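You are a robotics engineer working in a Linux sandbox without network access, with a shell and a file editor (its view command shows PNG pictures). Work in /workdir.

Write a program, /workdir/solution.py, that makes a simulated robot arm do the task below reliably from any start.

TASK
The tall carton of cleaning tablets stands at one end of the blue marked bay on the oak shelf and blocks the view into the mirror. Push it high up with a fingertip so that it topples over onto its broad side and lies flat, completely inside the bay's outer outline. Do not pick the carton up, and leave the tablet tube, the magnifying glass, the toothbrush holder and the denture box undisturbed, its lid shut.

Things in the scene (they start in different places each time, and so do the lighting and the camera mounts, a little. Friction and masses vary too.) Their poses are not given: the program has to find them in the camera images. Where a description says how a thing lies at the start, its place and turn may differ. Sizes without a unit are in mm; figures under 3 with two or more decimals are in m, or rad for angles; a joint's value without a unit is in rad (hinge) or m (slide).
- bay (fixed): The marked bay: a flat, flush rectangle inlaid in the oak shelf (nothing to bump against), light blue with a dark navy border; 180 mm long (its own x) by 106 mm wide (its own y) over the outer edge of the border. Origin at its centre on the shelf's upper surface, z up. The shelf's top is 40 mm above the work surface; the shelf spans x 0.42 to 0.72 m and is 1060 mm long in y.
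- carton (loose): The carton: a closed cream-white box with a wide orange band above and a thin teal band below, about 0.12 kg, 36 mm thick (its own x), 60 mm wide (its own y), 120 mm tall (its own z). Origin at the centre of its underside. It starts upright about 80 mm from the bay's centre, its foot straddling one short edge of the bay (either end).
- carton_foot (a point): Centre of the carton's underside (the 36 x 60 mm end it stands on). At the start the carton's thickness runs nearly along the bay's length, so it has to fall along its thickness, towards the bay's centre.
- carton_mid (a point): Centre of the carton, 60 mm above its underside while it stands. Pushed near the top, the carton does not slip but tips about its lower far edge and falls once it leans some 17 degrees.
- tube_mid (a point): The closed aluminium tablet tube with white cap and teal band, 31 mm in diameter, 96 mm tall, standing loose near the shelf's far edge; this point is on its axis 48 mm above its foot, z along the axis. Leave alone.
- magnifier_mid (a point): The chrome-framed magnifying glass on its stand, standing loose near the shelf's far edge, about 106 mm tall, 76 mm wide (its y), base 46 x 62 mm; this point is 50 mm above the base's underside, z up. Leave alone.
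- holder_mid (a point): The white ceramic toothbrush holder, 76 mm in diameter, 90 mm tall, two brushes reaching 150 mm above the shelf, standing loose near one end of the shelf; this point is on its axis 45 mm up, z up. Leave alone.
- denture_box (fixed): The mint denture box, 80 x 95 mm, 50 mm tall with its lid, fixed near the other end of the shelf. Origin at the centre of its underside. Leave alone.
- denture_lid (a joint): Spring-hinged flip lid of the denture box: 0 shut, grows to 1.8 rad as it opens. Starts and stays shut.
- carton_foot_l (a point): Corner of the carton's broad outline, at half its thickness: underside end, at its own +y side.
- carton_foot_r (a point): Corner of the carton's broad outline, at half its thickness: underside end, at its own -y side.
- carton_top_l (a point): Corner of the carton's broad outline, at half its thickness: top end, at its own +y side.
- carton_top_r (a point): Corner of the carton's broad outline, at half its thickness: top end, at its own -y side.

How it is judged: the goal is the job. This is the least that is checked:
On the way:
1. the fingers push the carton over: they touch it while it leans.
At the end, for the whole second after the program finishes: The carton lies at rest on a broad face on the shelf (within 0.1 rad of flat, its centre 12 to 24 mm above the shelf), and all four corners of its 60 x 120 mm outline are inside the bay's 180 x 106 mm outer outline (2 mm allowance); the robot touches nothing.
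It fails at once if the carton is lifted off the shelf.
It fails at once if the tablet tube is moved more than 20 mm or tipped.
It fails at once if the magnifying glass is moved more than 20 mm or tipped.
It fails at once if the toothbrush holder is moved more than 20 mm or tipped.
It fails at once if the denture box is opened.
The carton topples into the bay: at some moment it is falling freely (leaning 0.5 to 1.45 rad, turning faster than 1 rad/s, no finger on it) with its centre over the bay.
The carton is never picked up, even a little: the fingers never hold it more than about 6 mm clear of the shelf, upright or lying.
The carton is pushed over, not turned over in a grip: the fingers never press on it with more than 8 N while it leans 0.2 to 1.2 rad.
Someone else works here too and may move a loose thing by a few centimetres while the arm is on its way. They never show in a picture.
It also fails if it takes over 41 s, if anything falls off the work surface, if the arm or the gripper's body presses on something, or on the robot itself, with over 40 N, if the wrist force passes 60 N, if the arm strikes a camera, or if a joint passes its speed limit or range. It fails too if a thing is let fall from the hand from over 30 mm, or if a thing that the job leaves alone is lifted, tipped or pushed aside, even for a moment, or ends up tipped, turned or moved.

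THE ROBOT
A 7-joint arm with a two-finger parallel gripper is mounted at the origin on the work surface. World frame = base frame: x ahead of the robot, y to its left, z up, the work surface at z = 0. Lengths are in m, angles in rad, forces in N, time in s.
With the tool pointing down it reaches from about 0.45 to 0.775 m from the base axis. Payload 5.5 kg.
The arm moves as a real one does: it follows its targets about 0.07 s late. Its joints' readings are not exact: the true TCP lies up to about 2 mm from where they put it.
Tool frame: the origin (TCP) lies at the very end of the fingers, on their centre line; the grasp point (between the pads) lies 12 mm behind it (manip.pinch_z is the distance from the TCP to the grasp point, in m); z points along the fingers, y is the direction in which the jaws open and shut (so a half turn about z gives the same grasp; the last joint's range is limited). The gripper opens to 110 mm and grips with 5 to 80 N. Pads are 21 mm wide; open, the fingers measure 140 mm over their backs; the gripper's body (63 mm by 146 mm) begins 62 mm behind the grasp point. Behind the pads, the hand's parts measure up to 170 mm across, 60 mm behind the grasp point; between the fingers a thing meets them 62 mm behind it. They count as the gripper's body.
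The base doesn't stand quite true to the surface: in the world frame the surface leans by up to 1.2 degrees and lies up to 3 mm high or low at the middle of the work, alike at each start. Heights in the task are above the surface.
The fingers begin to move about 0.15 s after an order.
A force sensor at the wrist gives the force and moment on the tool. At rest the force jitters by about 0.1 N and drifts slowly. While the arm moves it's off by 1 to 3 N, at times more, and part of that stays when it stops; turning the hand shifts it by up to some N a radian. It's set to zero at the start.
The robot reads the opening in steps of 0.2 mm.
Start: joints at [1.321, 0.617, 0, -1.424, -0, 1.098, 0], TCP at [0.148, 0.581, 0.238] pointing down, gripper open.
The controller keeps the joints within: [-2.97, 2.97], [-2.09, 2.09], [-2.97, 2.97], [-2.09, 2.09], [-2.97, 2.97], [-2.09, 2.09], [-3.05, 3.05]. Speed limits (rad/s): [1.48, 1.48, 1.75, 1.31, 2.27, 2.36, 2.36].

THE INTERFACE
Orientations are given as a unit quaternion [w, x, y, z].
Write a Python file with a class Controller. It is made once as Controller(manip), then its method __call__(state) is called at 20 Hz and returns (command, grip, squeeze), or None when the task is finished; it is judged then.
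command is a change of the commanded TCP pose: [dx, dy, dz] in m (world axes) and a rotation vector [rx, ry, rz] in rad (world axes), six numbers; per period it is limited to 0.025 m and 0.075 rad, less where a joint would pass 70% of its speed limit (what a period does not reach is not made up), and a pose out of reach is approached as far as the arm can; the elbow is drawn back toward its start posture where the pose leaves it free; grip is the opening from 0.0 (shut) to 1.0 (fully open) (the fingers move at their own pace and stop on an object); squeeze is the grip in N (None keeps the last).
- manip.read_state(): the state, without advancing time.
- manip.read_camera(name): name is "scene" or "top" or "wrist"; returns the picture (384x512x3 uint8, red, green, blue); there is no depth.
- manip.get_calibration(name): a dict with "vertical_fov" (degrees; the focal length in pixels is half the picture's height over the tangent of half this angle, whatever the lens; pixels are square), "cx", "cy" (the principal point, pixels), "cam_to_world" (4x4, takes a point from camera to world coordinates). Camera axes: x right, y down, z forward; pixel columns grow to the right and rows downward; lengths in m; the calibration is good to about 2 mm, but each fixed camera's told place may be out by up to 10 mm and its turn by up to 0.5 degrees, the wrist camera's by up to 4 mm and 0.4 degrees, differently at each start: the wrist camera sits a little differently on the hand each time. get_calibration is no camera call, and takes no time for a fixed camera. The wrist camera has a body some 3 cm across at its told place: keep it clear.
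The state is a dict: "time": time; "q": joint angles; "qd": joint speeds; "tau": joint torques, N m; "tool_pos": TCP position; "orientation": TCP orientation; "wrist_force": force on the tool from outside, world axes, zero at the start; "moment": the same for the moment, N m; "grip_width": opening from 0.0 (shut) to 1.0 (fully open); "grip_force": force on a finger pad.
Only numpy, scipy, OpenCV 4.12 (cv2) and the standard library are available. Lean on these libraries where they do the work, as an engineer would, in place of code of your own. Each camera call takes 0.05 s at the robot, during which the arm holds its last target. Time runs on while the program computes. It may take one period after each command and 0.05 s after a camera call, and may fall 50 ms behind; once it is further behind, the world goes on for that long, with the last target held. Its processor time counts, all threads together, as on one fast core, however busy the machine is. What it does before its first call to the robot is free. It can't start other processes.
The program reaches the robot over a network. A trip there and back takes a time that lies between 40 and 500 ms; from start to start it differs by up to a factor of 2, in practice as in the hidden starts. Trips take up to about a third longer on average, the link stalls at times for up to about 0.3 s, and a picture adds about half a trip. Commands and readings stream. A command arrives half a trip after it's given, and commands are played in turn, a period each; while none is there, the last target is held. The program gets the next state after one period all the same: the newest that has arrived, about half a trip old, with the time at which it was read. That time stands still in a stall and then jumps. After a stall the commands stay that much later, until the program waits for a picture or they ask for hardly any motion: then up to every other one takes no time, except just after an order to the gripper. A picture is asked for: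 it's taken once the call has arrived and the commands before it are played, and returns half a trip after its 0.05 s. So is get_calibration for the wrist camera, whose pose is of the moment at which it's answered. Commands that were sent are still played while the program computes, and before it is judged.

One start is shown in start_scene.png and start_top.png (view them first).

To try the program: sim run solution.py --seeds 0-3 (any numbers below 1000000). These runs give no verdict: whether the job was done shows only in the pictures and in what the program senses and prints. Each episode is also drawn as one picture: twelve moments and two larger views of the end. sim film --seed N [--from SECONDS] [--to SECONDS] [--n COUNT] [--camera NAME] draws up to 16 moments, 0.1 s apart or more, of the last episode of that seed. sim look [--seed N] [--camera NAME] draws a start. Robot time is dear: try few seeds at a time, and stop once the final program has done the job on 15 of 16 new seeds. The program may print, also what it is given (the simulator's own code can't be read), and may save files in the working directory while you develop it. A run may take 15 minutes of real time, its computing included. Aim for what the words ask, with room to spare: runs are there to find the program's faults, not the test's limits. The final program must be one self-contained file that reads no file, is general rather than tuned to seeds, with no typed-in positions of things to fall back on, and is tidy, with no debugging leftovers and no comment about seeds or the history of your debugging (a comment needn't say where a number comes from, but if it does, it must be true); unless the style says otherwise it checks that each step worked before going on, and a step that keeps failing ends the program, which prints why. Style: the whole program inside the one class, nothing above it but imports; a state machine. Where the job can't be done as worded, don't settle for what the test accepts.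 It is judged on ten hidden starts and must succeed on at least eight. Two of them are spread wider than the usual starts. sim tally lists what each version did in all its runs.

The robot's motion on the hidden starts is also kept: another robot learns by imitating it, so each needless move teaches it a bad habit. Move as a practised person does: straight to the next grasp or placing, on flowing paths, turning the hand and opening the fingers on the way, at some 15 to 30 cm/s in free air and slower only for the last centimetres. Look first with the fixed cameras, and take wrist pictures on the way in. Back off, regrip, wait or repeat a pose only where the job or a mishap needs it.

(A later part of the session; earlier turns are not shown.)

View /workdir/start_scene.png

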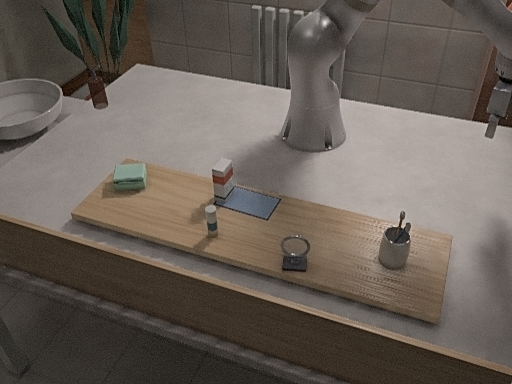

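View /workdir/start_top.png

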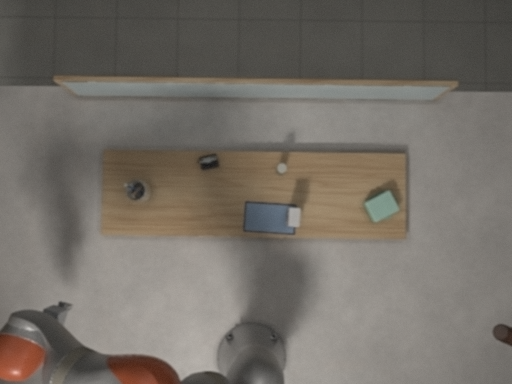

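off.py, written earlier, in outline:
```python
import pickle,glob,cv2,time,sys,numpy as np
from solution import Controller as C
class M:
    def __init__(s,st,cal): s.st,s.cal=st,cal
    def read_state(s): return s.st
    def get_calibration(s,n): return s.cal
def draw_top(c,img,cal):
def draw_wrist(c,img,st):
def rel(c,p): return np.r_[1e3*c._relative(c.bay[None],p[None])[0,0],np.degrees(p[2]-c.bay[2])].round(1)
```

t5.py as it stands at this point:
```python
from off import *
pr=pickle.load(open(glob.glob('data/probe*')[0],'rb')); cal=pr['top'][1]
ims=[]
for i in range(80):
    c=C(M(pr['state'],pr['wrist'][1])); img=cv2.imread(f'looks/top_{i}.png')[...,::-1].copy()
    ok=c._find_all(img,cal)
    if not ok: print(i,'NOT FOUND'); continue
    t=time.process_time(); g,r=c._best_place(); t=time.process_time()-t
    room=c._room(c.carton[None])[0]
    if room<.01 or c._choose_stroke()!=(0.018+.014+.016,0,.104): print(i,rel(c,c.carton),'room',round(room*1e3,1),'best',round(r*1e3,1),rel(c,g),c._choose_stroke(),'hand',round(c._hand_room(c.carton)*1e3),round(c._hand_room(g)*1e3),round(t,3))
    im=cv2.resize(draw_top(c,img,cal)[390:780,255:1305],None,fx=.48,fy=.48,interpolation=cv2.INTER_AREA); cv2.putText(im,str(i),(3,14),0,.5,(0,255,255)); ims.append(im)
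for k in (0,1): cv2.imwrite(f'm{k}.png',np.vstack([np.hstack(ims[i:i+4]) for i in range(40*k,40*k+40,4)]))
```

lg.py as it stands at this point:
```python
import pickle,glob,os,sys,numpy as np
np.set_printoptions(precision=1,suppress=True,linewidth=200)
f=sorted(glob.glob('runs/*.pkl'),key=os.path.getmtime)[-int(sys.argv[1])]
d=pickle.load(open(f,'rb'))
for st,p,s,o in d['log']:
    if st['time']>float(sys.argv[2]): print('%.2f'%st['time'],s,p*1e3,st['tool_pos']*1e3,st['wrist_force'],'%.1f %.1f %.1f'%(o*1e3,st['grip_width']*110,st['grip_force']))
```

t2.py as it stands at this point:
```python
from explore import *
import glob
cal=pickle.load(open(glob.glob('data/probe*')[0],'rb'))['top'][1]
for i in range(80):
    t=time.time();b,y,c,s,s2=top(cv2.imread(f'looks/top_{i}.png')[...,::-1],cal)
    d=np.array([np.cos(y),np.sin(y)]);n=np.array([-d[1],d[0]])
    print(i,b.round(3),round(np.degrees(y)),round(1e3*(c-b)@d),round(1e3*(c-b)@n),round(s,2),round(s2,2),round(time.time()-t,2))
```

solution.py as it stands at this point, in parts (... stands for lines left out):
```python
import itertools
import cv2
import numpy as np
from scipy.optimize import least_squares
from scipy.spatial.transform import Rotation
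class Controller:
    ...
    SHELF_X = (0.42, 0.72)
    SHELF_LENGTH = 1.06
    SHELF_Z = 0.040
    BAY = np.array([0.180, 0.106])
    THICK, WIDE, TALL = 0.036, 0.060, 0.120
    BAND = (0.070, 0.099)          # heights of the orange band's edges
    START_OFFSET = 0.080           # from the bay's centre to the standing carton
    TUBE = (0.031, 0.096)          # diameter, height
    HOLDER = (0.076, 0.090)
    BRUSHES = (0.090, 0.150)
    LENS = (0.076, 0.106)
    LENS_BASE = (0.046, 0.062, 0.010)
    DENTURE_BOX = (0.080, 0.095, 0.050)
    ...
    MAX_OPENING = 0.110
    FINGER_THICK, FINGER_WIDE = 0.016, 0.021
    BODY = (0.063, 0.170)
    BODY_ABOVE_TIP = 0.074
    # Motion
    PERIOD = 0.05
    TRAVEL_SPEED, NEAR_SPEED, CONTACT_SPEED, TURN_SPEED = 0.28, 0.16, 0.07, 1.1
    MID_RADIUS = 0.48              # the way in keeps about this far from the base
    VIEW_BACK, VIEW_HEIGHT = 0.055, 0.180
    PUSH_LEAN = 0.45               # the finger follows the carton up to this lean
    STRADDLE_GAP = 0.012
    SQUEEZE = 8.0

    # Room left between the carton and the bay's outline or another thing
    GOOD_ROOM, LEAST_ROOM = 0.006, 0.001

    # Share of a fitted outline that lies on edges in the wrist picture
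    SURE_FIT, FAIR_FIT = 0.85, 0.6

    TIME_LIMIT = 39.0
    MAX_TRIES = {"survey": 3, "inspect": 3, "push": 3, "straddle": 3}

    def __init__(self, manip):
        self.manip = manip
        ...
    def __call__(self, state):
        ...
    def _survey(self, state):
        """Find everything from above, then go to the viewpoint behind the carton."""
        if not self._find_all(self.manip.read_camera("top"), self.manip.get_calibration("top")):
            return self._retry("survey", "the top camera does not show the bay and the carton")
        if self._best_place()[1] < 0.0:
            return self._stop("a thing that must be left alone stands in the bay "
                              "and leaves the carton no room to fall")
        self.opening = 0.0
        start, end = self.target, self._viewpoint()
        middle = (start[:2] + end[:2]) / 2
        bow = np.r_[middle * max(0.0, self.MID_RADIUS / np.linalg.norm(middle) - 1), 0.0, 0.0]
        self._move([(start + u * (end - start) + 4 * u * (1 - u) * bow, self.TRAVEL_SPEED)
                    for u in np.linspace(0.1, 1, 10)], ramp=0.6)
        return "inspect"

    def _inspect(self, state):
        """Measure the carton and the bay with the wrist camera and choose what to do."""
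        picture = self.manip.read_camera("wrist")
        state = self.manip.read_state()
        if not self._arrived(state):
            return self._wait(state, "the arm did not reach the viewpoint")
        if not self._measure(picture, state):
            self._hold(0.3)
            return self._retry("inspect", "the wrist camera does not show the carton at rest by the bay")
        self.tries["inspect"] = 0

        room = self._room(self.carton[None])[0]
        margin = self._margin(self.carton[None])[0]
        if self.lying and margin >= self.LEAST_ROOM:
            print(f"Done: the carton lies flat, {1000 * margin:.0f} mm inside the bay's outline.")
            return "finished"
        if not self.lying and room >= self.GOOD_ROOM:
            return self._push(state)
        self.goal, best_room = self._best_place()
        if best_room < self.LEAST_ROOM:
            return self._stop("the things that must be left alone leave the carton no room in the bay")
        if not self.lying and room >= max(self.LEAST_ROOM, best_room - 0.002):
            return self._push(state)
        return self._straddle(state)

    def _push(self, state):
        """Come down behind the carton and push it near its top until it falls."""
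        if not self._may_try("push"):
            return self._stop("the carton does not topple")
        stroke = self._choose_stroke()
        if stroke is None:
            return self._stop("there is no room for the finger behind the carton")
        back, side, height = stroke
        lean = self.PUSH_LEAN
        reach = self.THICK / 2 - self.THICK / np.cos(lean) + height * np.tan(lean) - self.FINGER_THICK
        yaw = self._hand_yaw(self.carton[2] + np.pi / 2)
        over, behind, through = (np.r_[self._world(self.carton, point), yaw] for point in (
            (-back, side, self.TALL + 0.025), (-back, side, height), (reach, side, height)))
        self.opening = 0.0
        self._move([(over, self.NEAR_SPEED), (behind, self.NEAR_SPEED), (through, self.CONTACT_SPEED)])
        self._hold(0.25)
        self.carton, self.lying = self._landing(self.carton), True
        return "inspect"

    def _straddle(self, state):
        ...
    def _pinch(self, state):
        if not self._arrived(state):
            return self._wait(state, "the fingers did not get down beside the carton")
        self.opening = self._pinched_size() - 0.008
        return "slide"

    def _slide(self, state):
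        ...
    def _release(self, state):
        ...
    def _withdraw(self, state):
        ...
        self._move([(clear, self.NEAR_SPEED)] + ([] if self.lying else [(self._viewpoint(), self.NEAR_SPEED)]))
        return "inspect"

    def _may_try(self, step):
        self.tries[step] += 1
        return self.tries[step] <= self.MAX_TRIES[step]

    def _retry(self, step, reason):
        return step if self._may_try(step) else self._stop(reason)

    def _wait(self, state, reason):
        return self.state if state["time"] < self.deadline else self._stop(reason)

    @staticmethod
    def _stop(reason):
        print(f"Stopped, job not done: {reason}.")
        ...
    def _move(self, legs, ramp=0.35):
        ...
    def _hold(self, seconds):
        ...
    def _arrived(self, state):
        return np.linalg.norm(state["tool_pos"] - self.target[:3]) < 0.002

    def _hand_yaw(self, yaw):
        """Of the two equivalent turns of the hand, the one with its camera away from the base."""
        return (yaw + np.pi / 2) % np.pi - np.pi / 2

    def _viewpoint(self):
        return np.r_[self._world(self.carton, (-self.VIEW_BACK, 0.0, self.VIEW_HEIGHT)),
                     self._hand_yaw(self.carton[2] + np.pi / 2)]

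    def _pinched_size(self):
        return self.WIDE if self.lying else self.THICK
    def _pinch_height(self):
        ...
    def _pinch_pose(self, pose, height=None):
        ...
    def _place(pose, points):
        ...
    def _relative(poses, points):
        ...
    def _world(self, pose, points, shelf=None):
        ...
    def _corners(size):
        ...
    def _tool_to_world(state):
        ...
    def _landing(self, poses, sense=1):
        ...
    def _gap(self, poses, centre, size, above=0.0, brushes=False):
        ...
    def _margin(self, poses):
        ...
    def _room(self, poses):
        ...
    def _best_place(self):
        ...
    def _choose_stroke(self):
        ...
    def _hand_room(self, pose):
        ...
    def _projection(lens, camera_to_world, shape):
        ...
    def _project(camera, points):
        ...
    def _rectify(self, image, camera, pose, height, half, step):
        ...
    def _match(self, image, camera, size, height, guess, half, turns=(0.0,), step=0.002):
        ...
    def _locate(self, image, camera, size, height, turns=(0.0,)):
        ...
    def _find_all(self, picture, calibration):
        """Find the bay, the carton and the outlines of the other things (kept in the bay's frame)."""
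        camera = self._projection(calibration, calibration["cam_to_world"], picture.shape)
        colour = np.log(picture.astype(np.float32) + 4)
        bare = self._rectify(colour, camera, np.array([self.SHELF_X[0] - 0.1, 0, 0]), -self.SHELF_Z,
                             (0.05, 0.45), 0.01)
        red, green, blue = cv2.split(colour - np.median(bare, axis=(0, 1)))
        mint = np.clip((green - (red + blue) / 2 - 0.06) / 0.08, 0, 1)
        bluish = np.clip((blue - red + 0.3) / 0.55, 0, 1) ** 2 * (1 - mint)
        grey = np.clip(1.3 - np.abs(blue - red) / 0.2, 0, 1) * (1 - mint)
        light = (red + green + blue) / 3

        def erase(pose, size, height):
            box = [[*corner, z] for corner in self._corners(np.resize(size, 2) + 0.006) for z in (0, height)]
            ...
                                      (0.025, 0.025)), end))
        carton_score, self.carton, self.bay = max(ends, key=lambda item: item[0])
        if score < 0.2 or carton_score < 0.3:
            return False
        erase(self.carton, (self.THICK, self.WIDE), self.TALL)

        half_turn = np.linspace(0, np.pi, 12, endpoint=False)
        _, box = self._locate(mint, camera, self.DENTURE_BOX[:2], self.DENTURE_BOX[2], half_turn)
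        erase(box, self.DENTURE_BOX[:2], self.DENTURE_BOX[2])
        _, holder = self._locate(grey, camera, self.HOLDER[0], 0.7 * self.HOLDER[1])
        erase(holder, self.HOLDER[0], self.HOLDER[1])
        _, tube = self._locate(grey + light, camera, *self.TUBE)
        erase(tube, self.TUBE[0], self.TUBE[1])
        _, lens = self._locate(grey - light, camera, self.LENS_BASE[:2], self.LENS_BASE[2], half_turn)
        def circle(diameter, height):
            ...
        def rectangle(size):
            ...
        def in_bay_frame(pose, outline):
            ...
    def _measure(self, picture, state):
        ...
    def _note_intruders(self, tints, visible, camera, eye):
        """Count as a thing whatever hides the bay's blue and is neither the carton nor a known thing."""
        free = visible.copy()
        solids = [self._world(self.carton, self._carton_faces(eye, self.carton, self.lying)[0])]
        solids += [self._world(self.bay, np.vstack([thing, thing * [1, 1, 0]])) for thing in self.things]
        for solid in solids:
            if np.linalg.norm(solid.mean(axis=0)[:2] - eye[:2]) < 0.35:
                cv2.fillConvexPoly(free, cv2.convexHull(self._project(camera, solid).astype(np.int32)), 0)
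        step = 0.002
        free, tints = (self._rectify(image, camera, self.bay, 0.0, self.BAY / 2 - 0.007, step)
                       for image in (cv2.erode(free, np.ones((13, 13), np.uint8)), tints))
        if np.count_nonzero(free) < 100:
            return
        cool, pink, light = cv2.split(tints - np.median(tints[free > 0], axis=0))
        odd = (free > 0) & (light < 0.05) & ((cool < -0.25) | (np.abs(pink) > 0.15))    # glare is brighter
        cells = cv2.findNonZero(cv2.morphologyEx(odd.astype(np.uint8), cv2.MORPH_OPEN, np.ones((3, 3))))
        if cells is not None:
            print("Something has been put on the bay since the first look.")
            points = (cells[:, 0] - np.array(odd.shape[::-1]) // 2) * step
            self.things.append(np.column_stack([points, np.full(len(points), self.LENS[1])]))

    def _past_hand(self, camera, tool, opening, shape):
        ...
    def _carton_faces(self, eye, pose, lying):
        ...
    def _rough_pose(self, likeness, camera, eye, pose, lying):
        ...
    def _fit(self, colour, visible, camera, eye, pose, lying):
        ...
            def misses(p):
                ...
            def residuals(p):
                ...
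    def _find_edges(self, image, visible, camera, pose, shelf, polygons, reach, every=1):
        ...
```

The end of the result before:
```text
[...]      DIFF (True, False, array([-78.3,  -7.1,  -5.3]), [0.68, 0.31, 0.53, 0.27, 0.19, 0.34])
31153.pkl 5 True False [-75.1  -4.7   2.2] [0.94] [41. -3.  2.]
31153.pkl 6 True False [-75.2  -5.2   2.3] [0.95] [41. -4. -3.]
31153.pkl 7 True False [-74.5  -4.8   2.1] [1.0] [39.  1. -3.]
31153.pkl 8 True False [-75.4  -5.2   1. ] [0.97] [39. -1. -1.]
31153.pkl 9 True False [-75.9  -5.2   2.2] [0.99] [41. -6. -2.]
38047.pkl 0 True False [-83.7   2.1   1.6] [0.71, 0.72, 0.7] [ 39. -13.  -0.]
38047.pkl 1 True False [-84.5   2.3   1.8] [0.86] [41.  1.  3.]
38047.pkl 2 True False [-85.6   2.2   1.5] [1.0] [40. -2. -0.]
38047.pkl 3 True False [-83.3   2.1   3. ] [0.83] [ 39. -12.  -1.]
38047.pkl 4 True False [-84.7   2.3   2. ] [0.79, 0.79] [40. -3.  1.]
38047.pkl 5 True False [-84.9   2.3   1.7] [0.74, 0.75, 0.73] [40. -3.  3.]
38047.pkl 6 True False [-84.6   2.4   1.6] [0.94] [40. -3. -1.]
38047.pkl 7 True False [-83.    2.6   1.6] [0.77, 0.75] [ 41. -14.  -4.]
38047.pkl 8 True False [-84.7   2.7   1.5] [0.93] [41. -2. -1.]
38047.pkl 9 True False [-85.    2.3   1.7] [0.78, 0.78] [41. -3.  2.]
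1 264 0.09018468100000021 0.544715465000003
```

```bash
cd /workdir; python3 - <<'E'
s=open('solution.py').read()
s=s.replace('''            self._hold(0.3)
            return self._retry("inspect", "the wrist camera does not show the carton at rest by the bay")
''','''            return self._look_again()
''')
s=s.replace('''    def _push(self, state):''','''    def _look_again(self):
        """Give the carton time to come to rest; if that does not help, try other viewpoints."""
        if not self._may_try("inspect"):
            return self._stop("the wrist camera does not show the carton at rest by the bay")
        if self.lying and self.tries["inspect"] == 1:
            self._hold(0.4)
        else:
            view = self._viewpoint(self.VIEW_BACK + 0.025 * (-1) ** (self.tries["inspect"] + 1))
            self._move([(np.r_[self.target[:2], view[2], self.target[3]], self.NEAR_SPEED), (view, self.NEAR_SPEED)])
        return "inspect"

    def _push(self, state):''')
s=s.replace("def _viewpoint(self):","def _viewpoint(self, back=VIEW_BACK):").replace("(-self.VIEW_BACK, 0.0, self.VIEW_HEIGHT)","(-back, 0.0, self.VIEW_HEIGHT)")
s=s.replace('''            return self._retry("survey", "the top camera does not show the bay and the carton")
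''','''            return "survey" if self._may_try("survey") else self._stop("the bay and the carton are not in sight")
''').replace('''    def _retry(self, step, reason):
        return step if self._may_try(step) else self._stop(reason)

''','')
s=s.replace('''        self.opening = self._pinched_size() - 0.008
        return "slide"
''','''        self.opening -= self.CLOSING_STEP
        return "pinch" if self.opening > self._pinched_size() - 0.004 else "slide"
''').replace("    SQUEEZE = 8.0\n","    CLOSING_STEP = 0.005           # per period\n    SQUEEZE = 8.0\n")
s=s.replace("SURE_FIT, FAIR_FIT = 0.85, 0.6","SURE_FIT, FAIR_FIT = 0.85, 0.55")
s=s.replace("mint = np.clip((green - (red + blue) / 2 - 0.06) / 0.08, 0, 1)","mint = np.clip((green - np.maximum(red, blue) + 0.02) / 0.1, 0, 1)")
s=s.replace("self._locate(mint, camera, self.DENTURE_BOX[:2], self.DENTURE_BOX[2], half_turn)","self._locate(mint, camera, np.array(self.DENTURE_BOX[:2]), 0.8 * self.DENTURE_BOX[2], half_turn)")
open('solution.py','w').write(s)
E
cat > t10.py <<'E'
from off import *
import os
ims=[]
for f in sorted(glob.glob('runs/*.pkl'),key=os.path.getmtime):
    d=pickle.load(open(f,'rb')); top=[p for p in d['pics'] if p['name']=='top'][0]
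    p=[p for p in d['pics'] if p['name']=='wrist'][0]
    c=C(M(d['first'],d['lens'])); c._find_all(top['img'],top['cal']); full=list(c.things)
    c._measure(p['img'],p['state']); r0=c._room(c.carton[None])[0]; ims.append(draw_wrist(c,p['img'],p['state']))
    c.things=full[:2]; c._measure(p['img'],p['state'])
    print(f[-9:],'room known %.1f unknown %.1f'%(r0*1e3,c._room(c.carton[None])[0]*1e3),len(c.things)-2)
    if len(c.things)>2: ims.append(draw_wrist(c,p['img'],p['state']))
ims+=[ims[0]*0]*(-len(ims)%4)
cv2.imwrite('m.png',np.vstack([np.hstack(ims[i:i+4]) for i in range(0,len(ims),4)]))
E
python3 t10.py;OMP_NUM_THREADS=1 python3 t5.py
```

View /workdir/m.png

```text
27304.pkl room known 15.3 unknown 15.8 0
27773.pkl room known 11.4 unknown 11.6 0
28074.pkl room known 13.2 unknown 12.7 0
28419.pkl room known 21.2 unknown 21.3 0
32957.pkl room known 18.7 unknown 18.4 0
Something has been put on the bay since the first look.
56483.pkl room known -0.3 unknown 4.5 1
Something has been put on the bay since the first look.
64988.pkl room known -9.7 unknown -7.8 1
13763.pkl room known 14.7 unknown 14.6 0
22288.pkl room known 15.3 unknown 15.3 0
30020.pkl room known 19.8 unknown 19.7 0
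Something has been put on the bay since the first look.
37511.pkl room known -17.3 unknown -2.8 1
42883.pkl room known 19.1 unknown 19.0 0
31153.pkl room known 18.9 unknown 18.8 0
38047.pkl room known 17.1 unknown 16.8 0
14 [-82.  -4.   0.] room -28.8 best -1.8 [-104.6   10.2    5.7] (0.048, 0.0, 0.104) hand 41 16 0.02
24 [-78.   2.   0.] room -17.2 best 3.0 [-75. -20.   0.] (0.048, 0.0, 0.104) hand 31 41 0.016
28 [-84.   2.   0.] room -29.8 best -10.3 [-103.4    6.5   11.5] (0.048, 0.0, 0.104) hand 40 62 0.016
37 [-82.   4.   0.] room -9.3 best 9.0 [-99. -12.   0.] (0.048, 0.0, 0.104) hand 32 46 0.019
41 [-78.   0.   0.] room -29.4 best -11.1 [-103.4    6.5   11.5] (0.048, 0.0, 0.104) hand 53 78 0.02
43 [-84.  -4.   0.] room 19.0 best 19.0 [-81.  -4.   0.] (0.040999999999999995, 0.01, 0.104) hand -30 -30 0.022
50 [-82.   4.   0.] room 6.2 best 13.0 [-93.  10.   0.] (0.048, 0.0, 0.104) hand 73 63 0.021
52 [-80.   4.   0.] room -18.5 best 3.5 [-81. -18.   0.] (0.048, 0.0, 0.104) hand 20 35 0.021
56 [-80.  -2.   0.] room -4.0 best 10.0 [-81.  12.   0.] (0.048, 0.0, 0.104) hand 37 47 0.02
58 [-82.  -4.   0.] room -20.1 best -2.1 [-81. -22.   0.] (0.048, 0.0, 0.104) hand 19 34 0.02
59 [-84.  -6.   0.] room -29.7 best -18.0 [-103.4   -6.5  -11.5] (0.048, 0.0, 0.104) hand 27 47 0.02
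60 [-84.  -2.   0.] room -26.5 best -23.5 [-103.4   -0.5  -11.5] (0.048, 0.0, 0.104) hand 114 112 0.02
66 [-84.   6.   0.] room -20.6 best 3.1 [-86.6  -6.2  -5.7] (0.048, 0.0, 0.104) hand 49 65 0.02
78 [-84.   0.   0.] room -29.4 best -4.8 [-56.6 -29.8   5.7] (0.048, 0.0, 0.104) hand 14 15 0.019
79 [-90.  -6.   0.] room -7.4 best 4.6 [-87. -18.   0.] (0.048, 0.0, 0.104) hand 46 50 0.02
```

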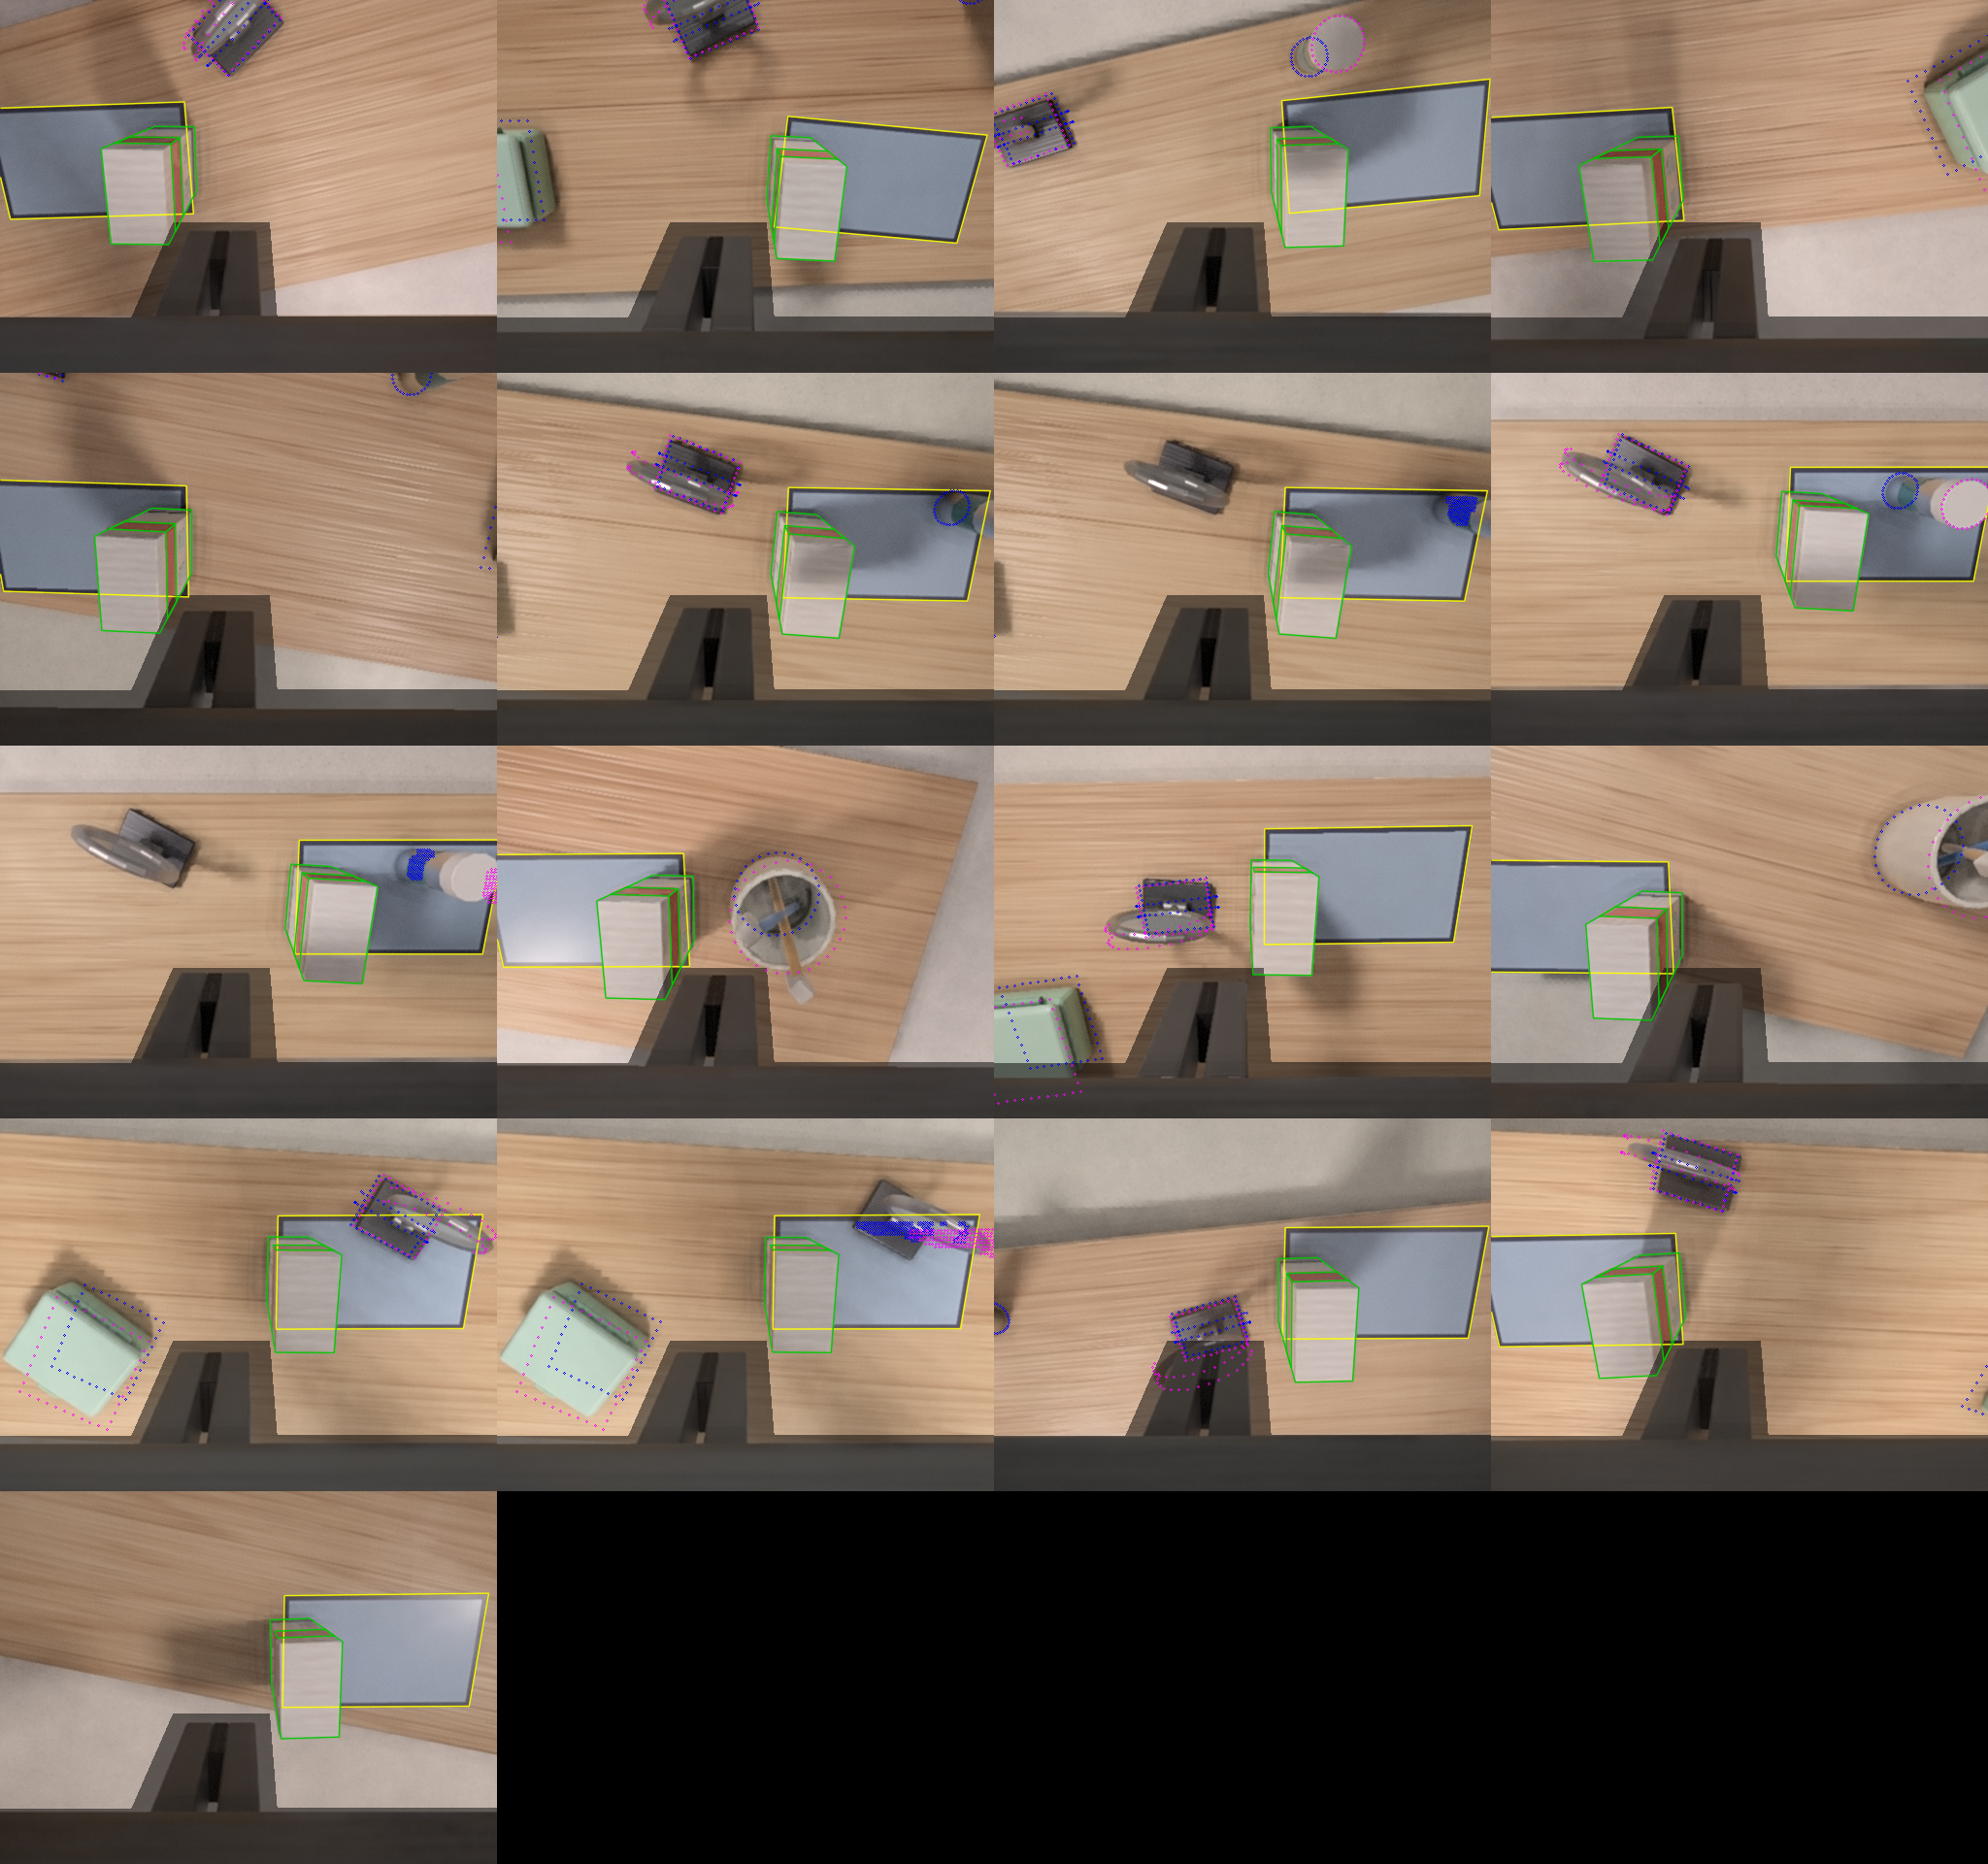

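```bash
cd /workdir; python3 - <<'E'
s=open('solution.py').read()
s=s.replace("self._locate(mint, camera, np.array(self.DENTURE_BOX[:2]), 0.8 * self.DENTURE_BOX[2], half_turn)","self._locate(green - red + light / 6, camera, self.DENTURE_BOX[:2], self.DENTURE_BOX[2], half_turn)")
s=s.replace("self._locate(green - red + light / 6, camera","self._locate(greenness, camera")
s=s.replace("        mint = np.clip((green - np.maximum(red, blue) + 0.02) / 0.1, 0, 1)","        greenness = green - (2 * red + blue) / 3\n        mint = np.clip((green - np.maximum(red, blue) + 0.02) / 0.1, 0, 1)")
s=s.replace('''        odd = (free > 0) & (light < 0.05) & ((cool < -0.25) | (np.abs(pink) > 0.15))    # glare is brighter
        cells = cv2.findNonZero(cv2.morphologyEx(odd.astype(np.uint8), cv2.MORPH_OPEN, np.ones((3, 3))))
''','''        tinted = (light < 0.05) & ((cool < -0.25) | (np.abs(pink) > 0.15))    # glare is brighter
        dark = (light < -0.3) & (cool < -0.13)                                # shadows stay blue
        odd = ((tinted | dark) & (free > 0)).astype(np.uint8)
        cells = cv2.findNonZero(cv2.dilate(cv2.erode(odd, np.ones((3, 3))), np.ones((7, 7))))
''')
open('solution.py','w').write(s)
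E
python3 t10.py; cat > t11.py <<'E'
from off import *
pr=pickle.load(open(glob.glob('data/probe*')[0],'rb')); cal=pr['top'][1]
A=[];B=[]
for i in range(80):
    c=C(M(pr['state'],pr['wrist'][1])); img=cv2.imread(f'looks/top_{i}.png')[...,::-1].copy()
    c._find_all(img,cal); cam=c._projection(cal,cal['cam_to_world'],img.shape)
    im=draw_top(c,img,cal)
    for L,k in ((A,0),(B,3)):
        L.append(cv2.getRectSubPix(im,(124,124),tuple(map(float,3*c._project(cam,c._world(c.bay,c.things[k].mean(0)))))))
cv2.imwrite('m0.png',np.vstack([np.hstack((A+B)[i:i+16]) for i in range(0,160,16)]))
E
python3 t11.py
```

View /workdir/m0.png

```text
27304.pkl room known 15.3 unknown 15.8 0
27773.pkl room known 11.4 unknown 11.6 0
28074.pkl room known 13.2 unknown 12.7 0
28419.pkl room known 21.2 unknown 21.3 0
32957.pkl room known 18.7 unknown 18.4 0
Something has been put on the bay since the first look.
56483.pkl room known -0.3 unknown -0.3 1
Something has been put on the bay since the first look.
64988.pkl room known -9.7 unknown -12.0 1
13763.pkl room known 14.7 unknown 14.6 0
22288.pkl room known 15.3 unknown 15.3 0
30020.pkl room known 19.8 unknown 19.7 0
Something has been put on the bay since the first look.
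37511.pkl room known -17.3 unknown -18.9 1
42883.pkl room known 19.1 unknown 19.0 0
31153.pkl room known 18.9 unknown 18.8 0
38047.pkl room known 17.1 unknown 16.8 0
```

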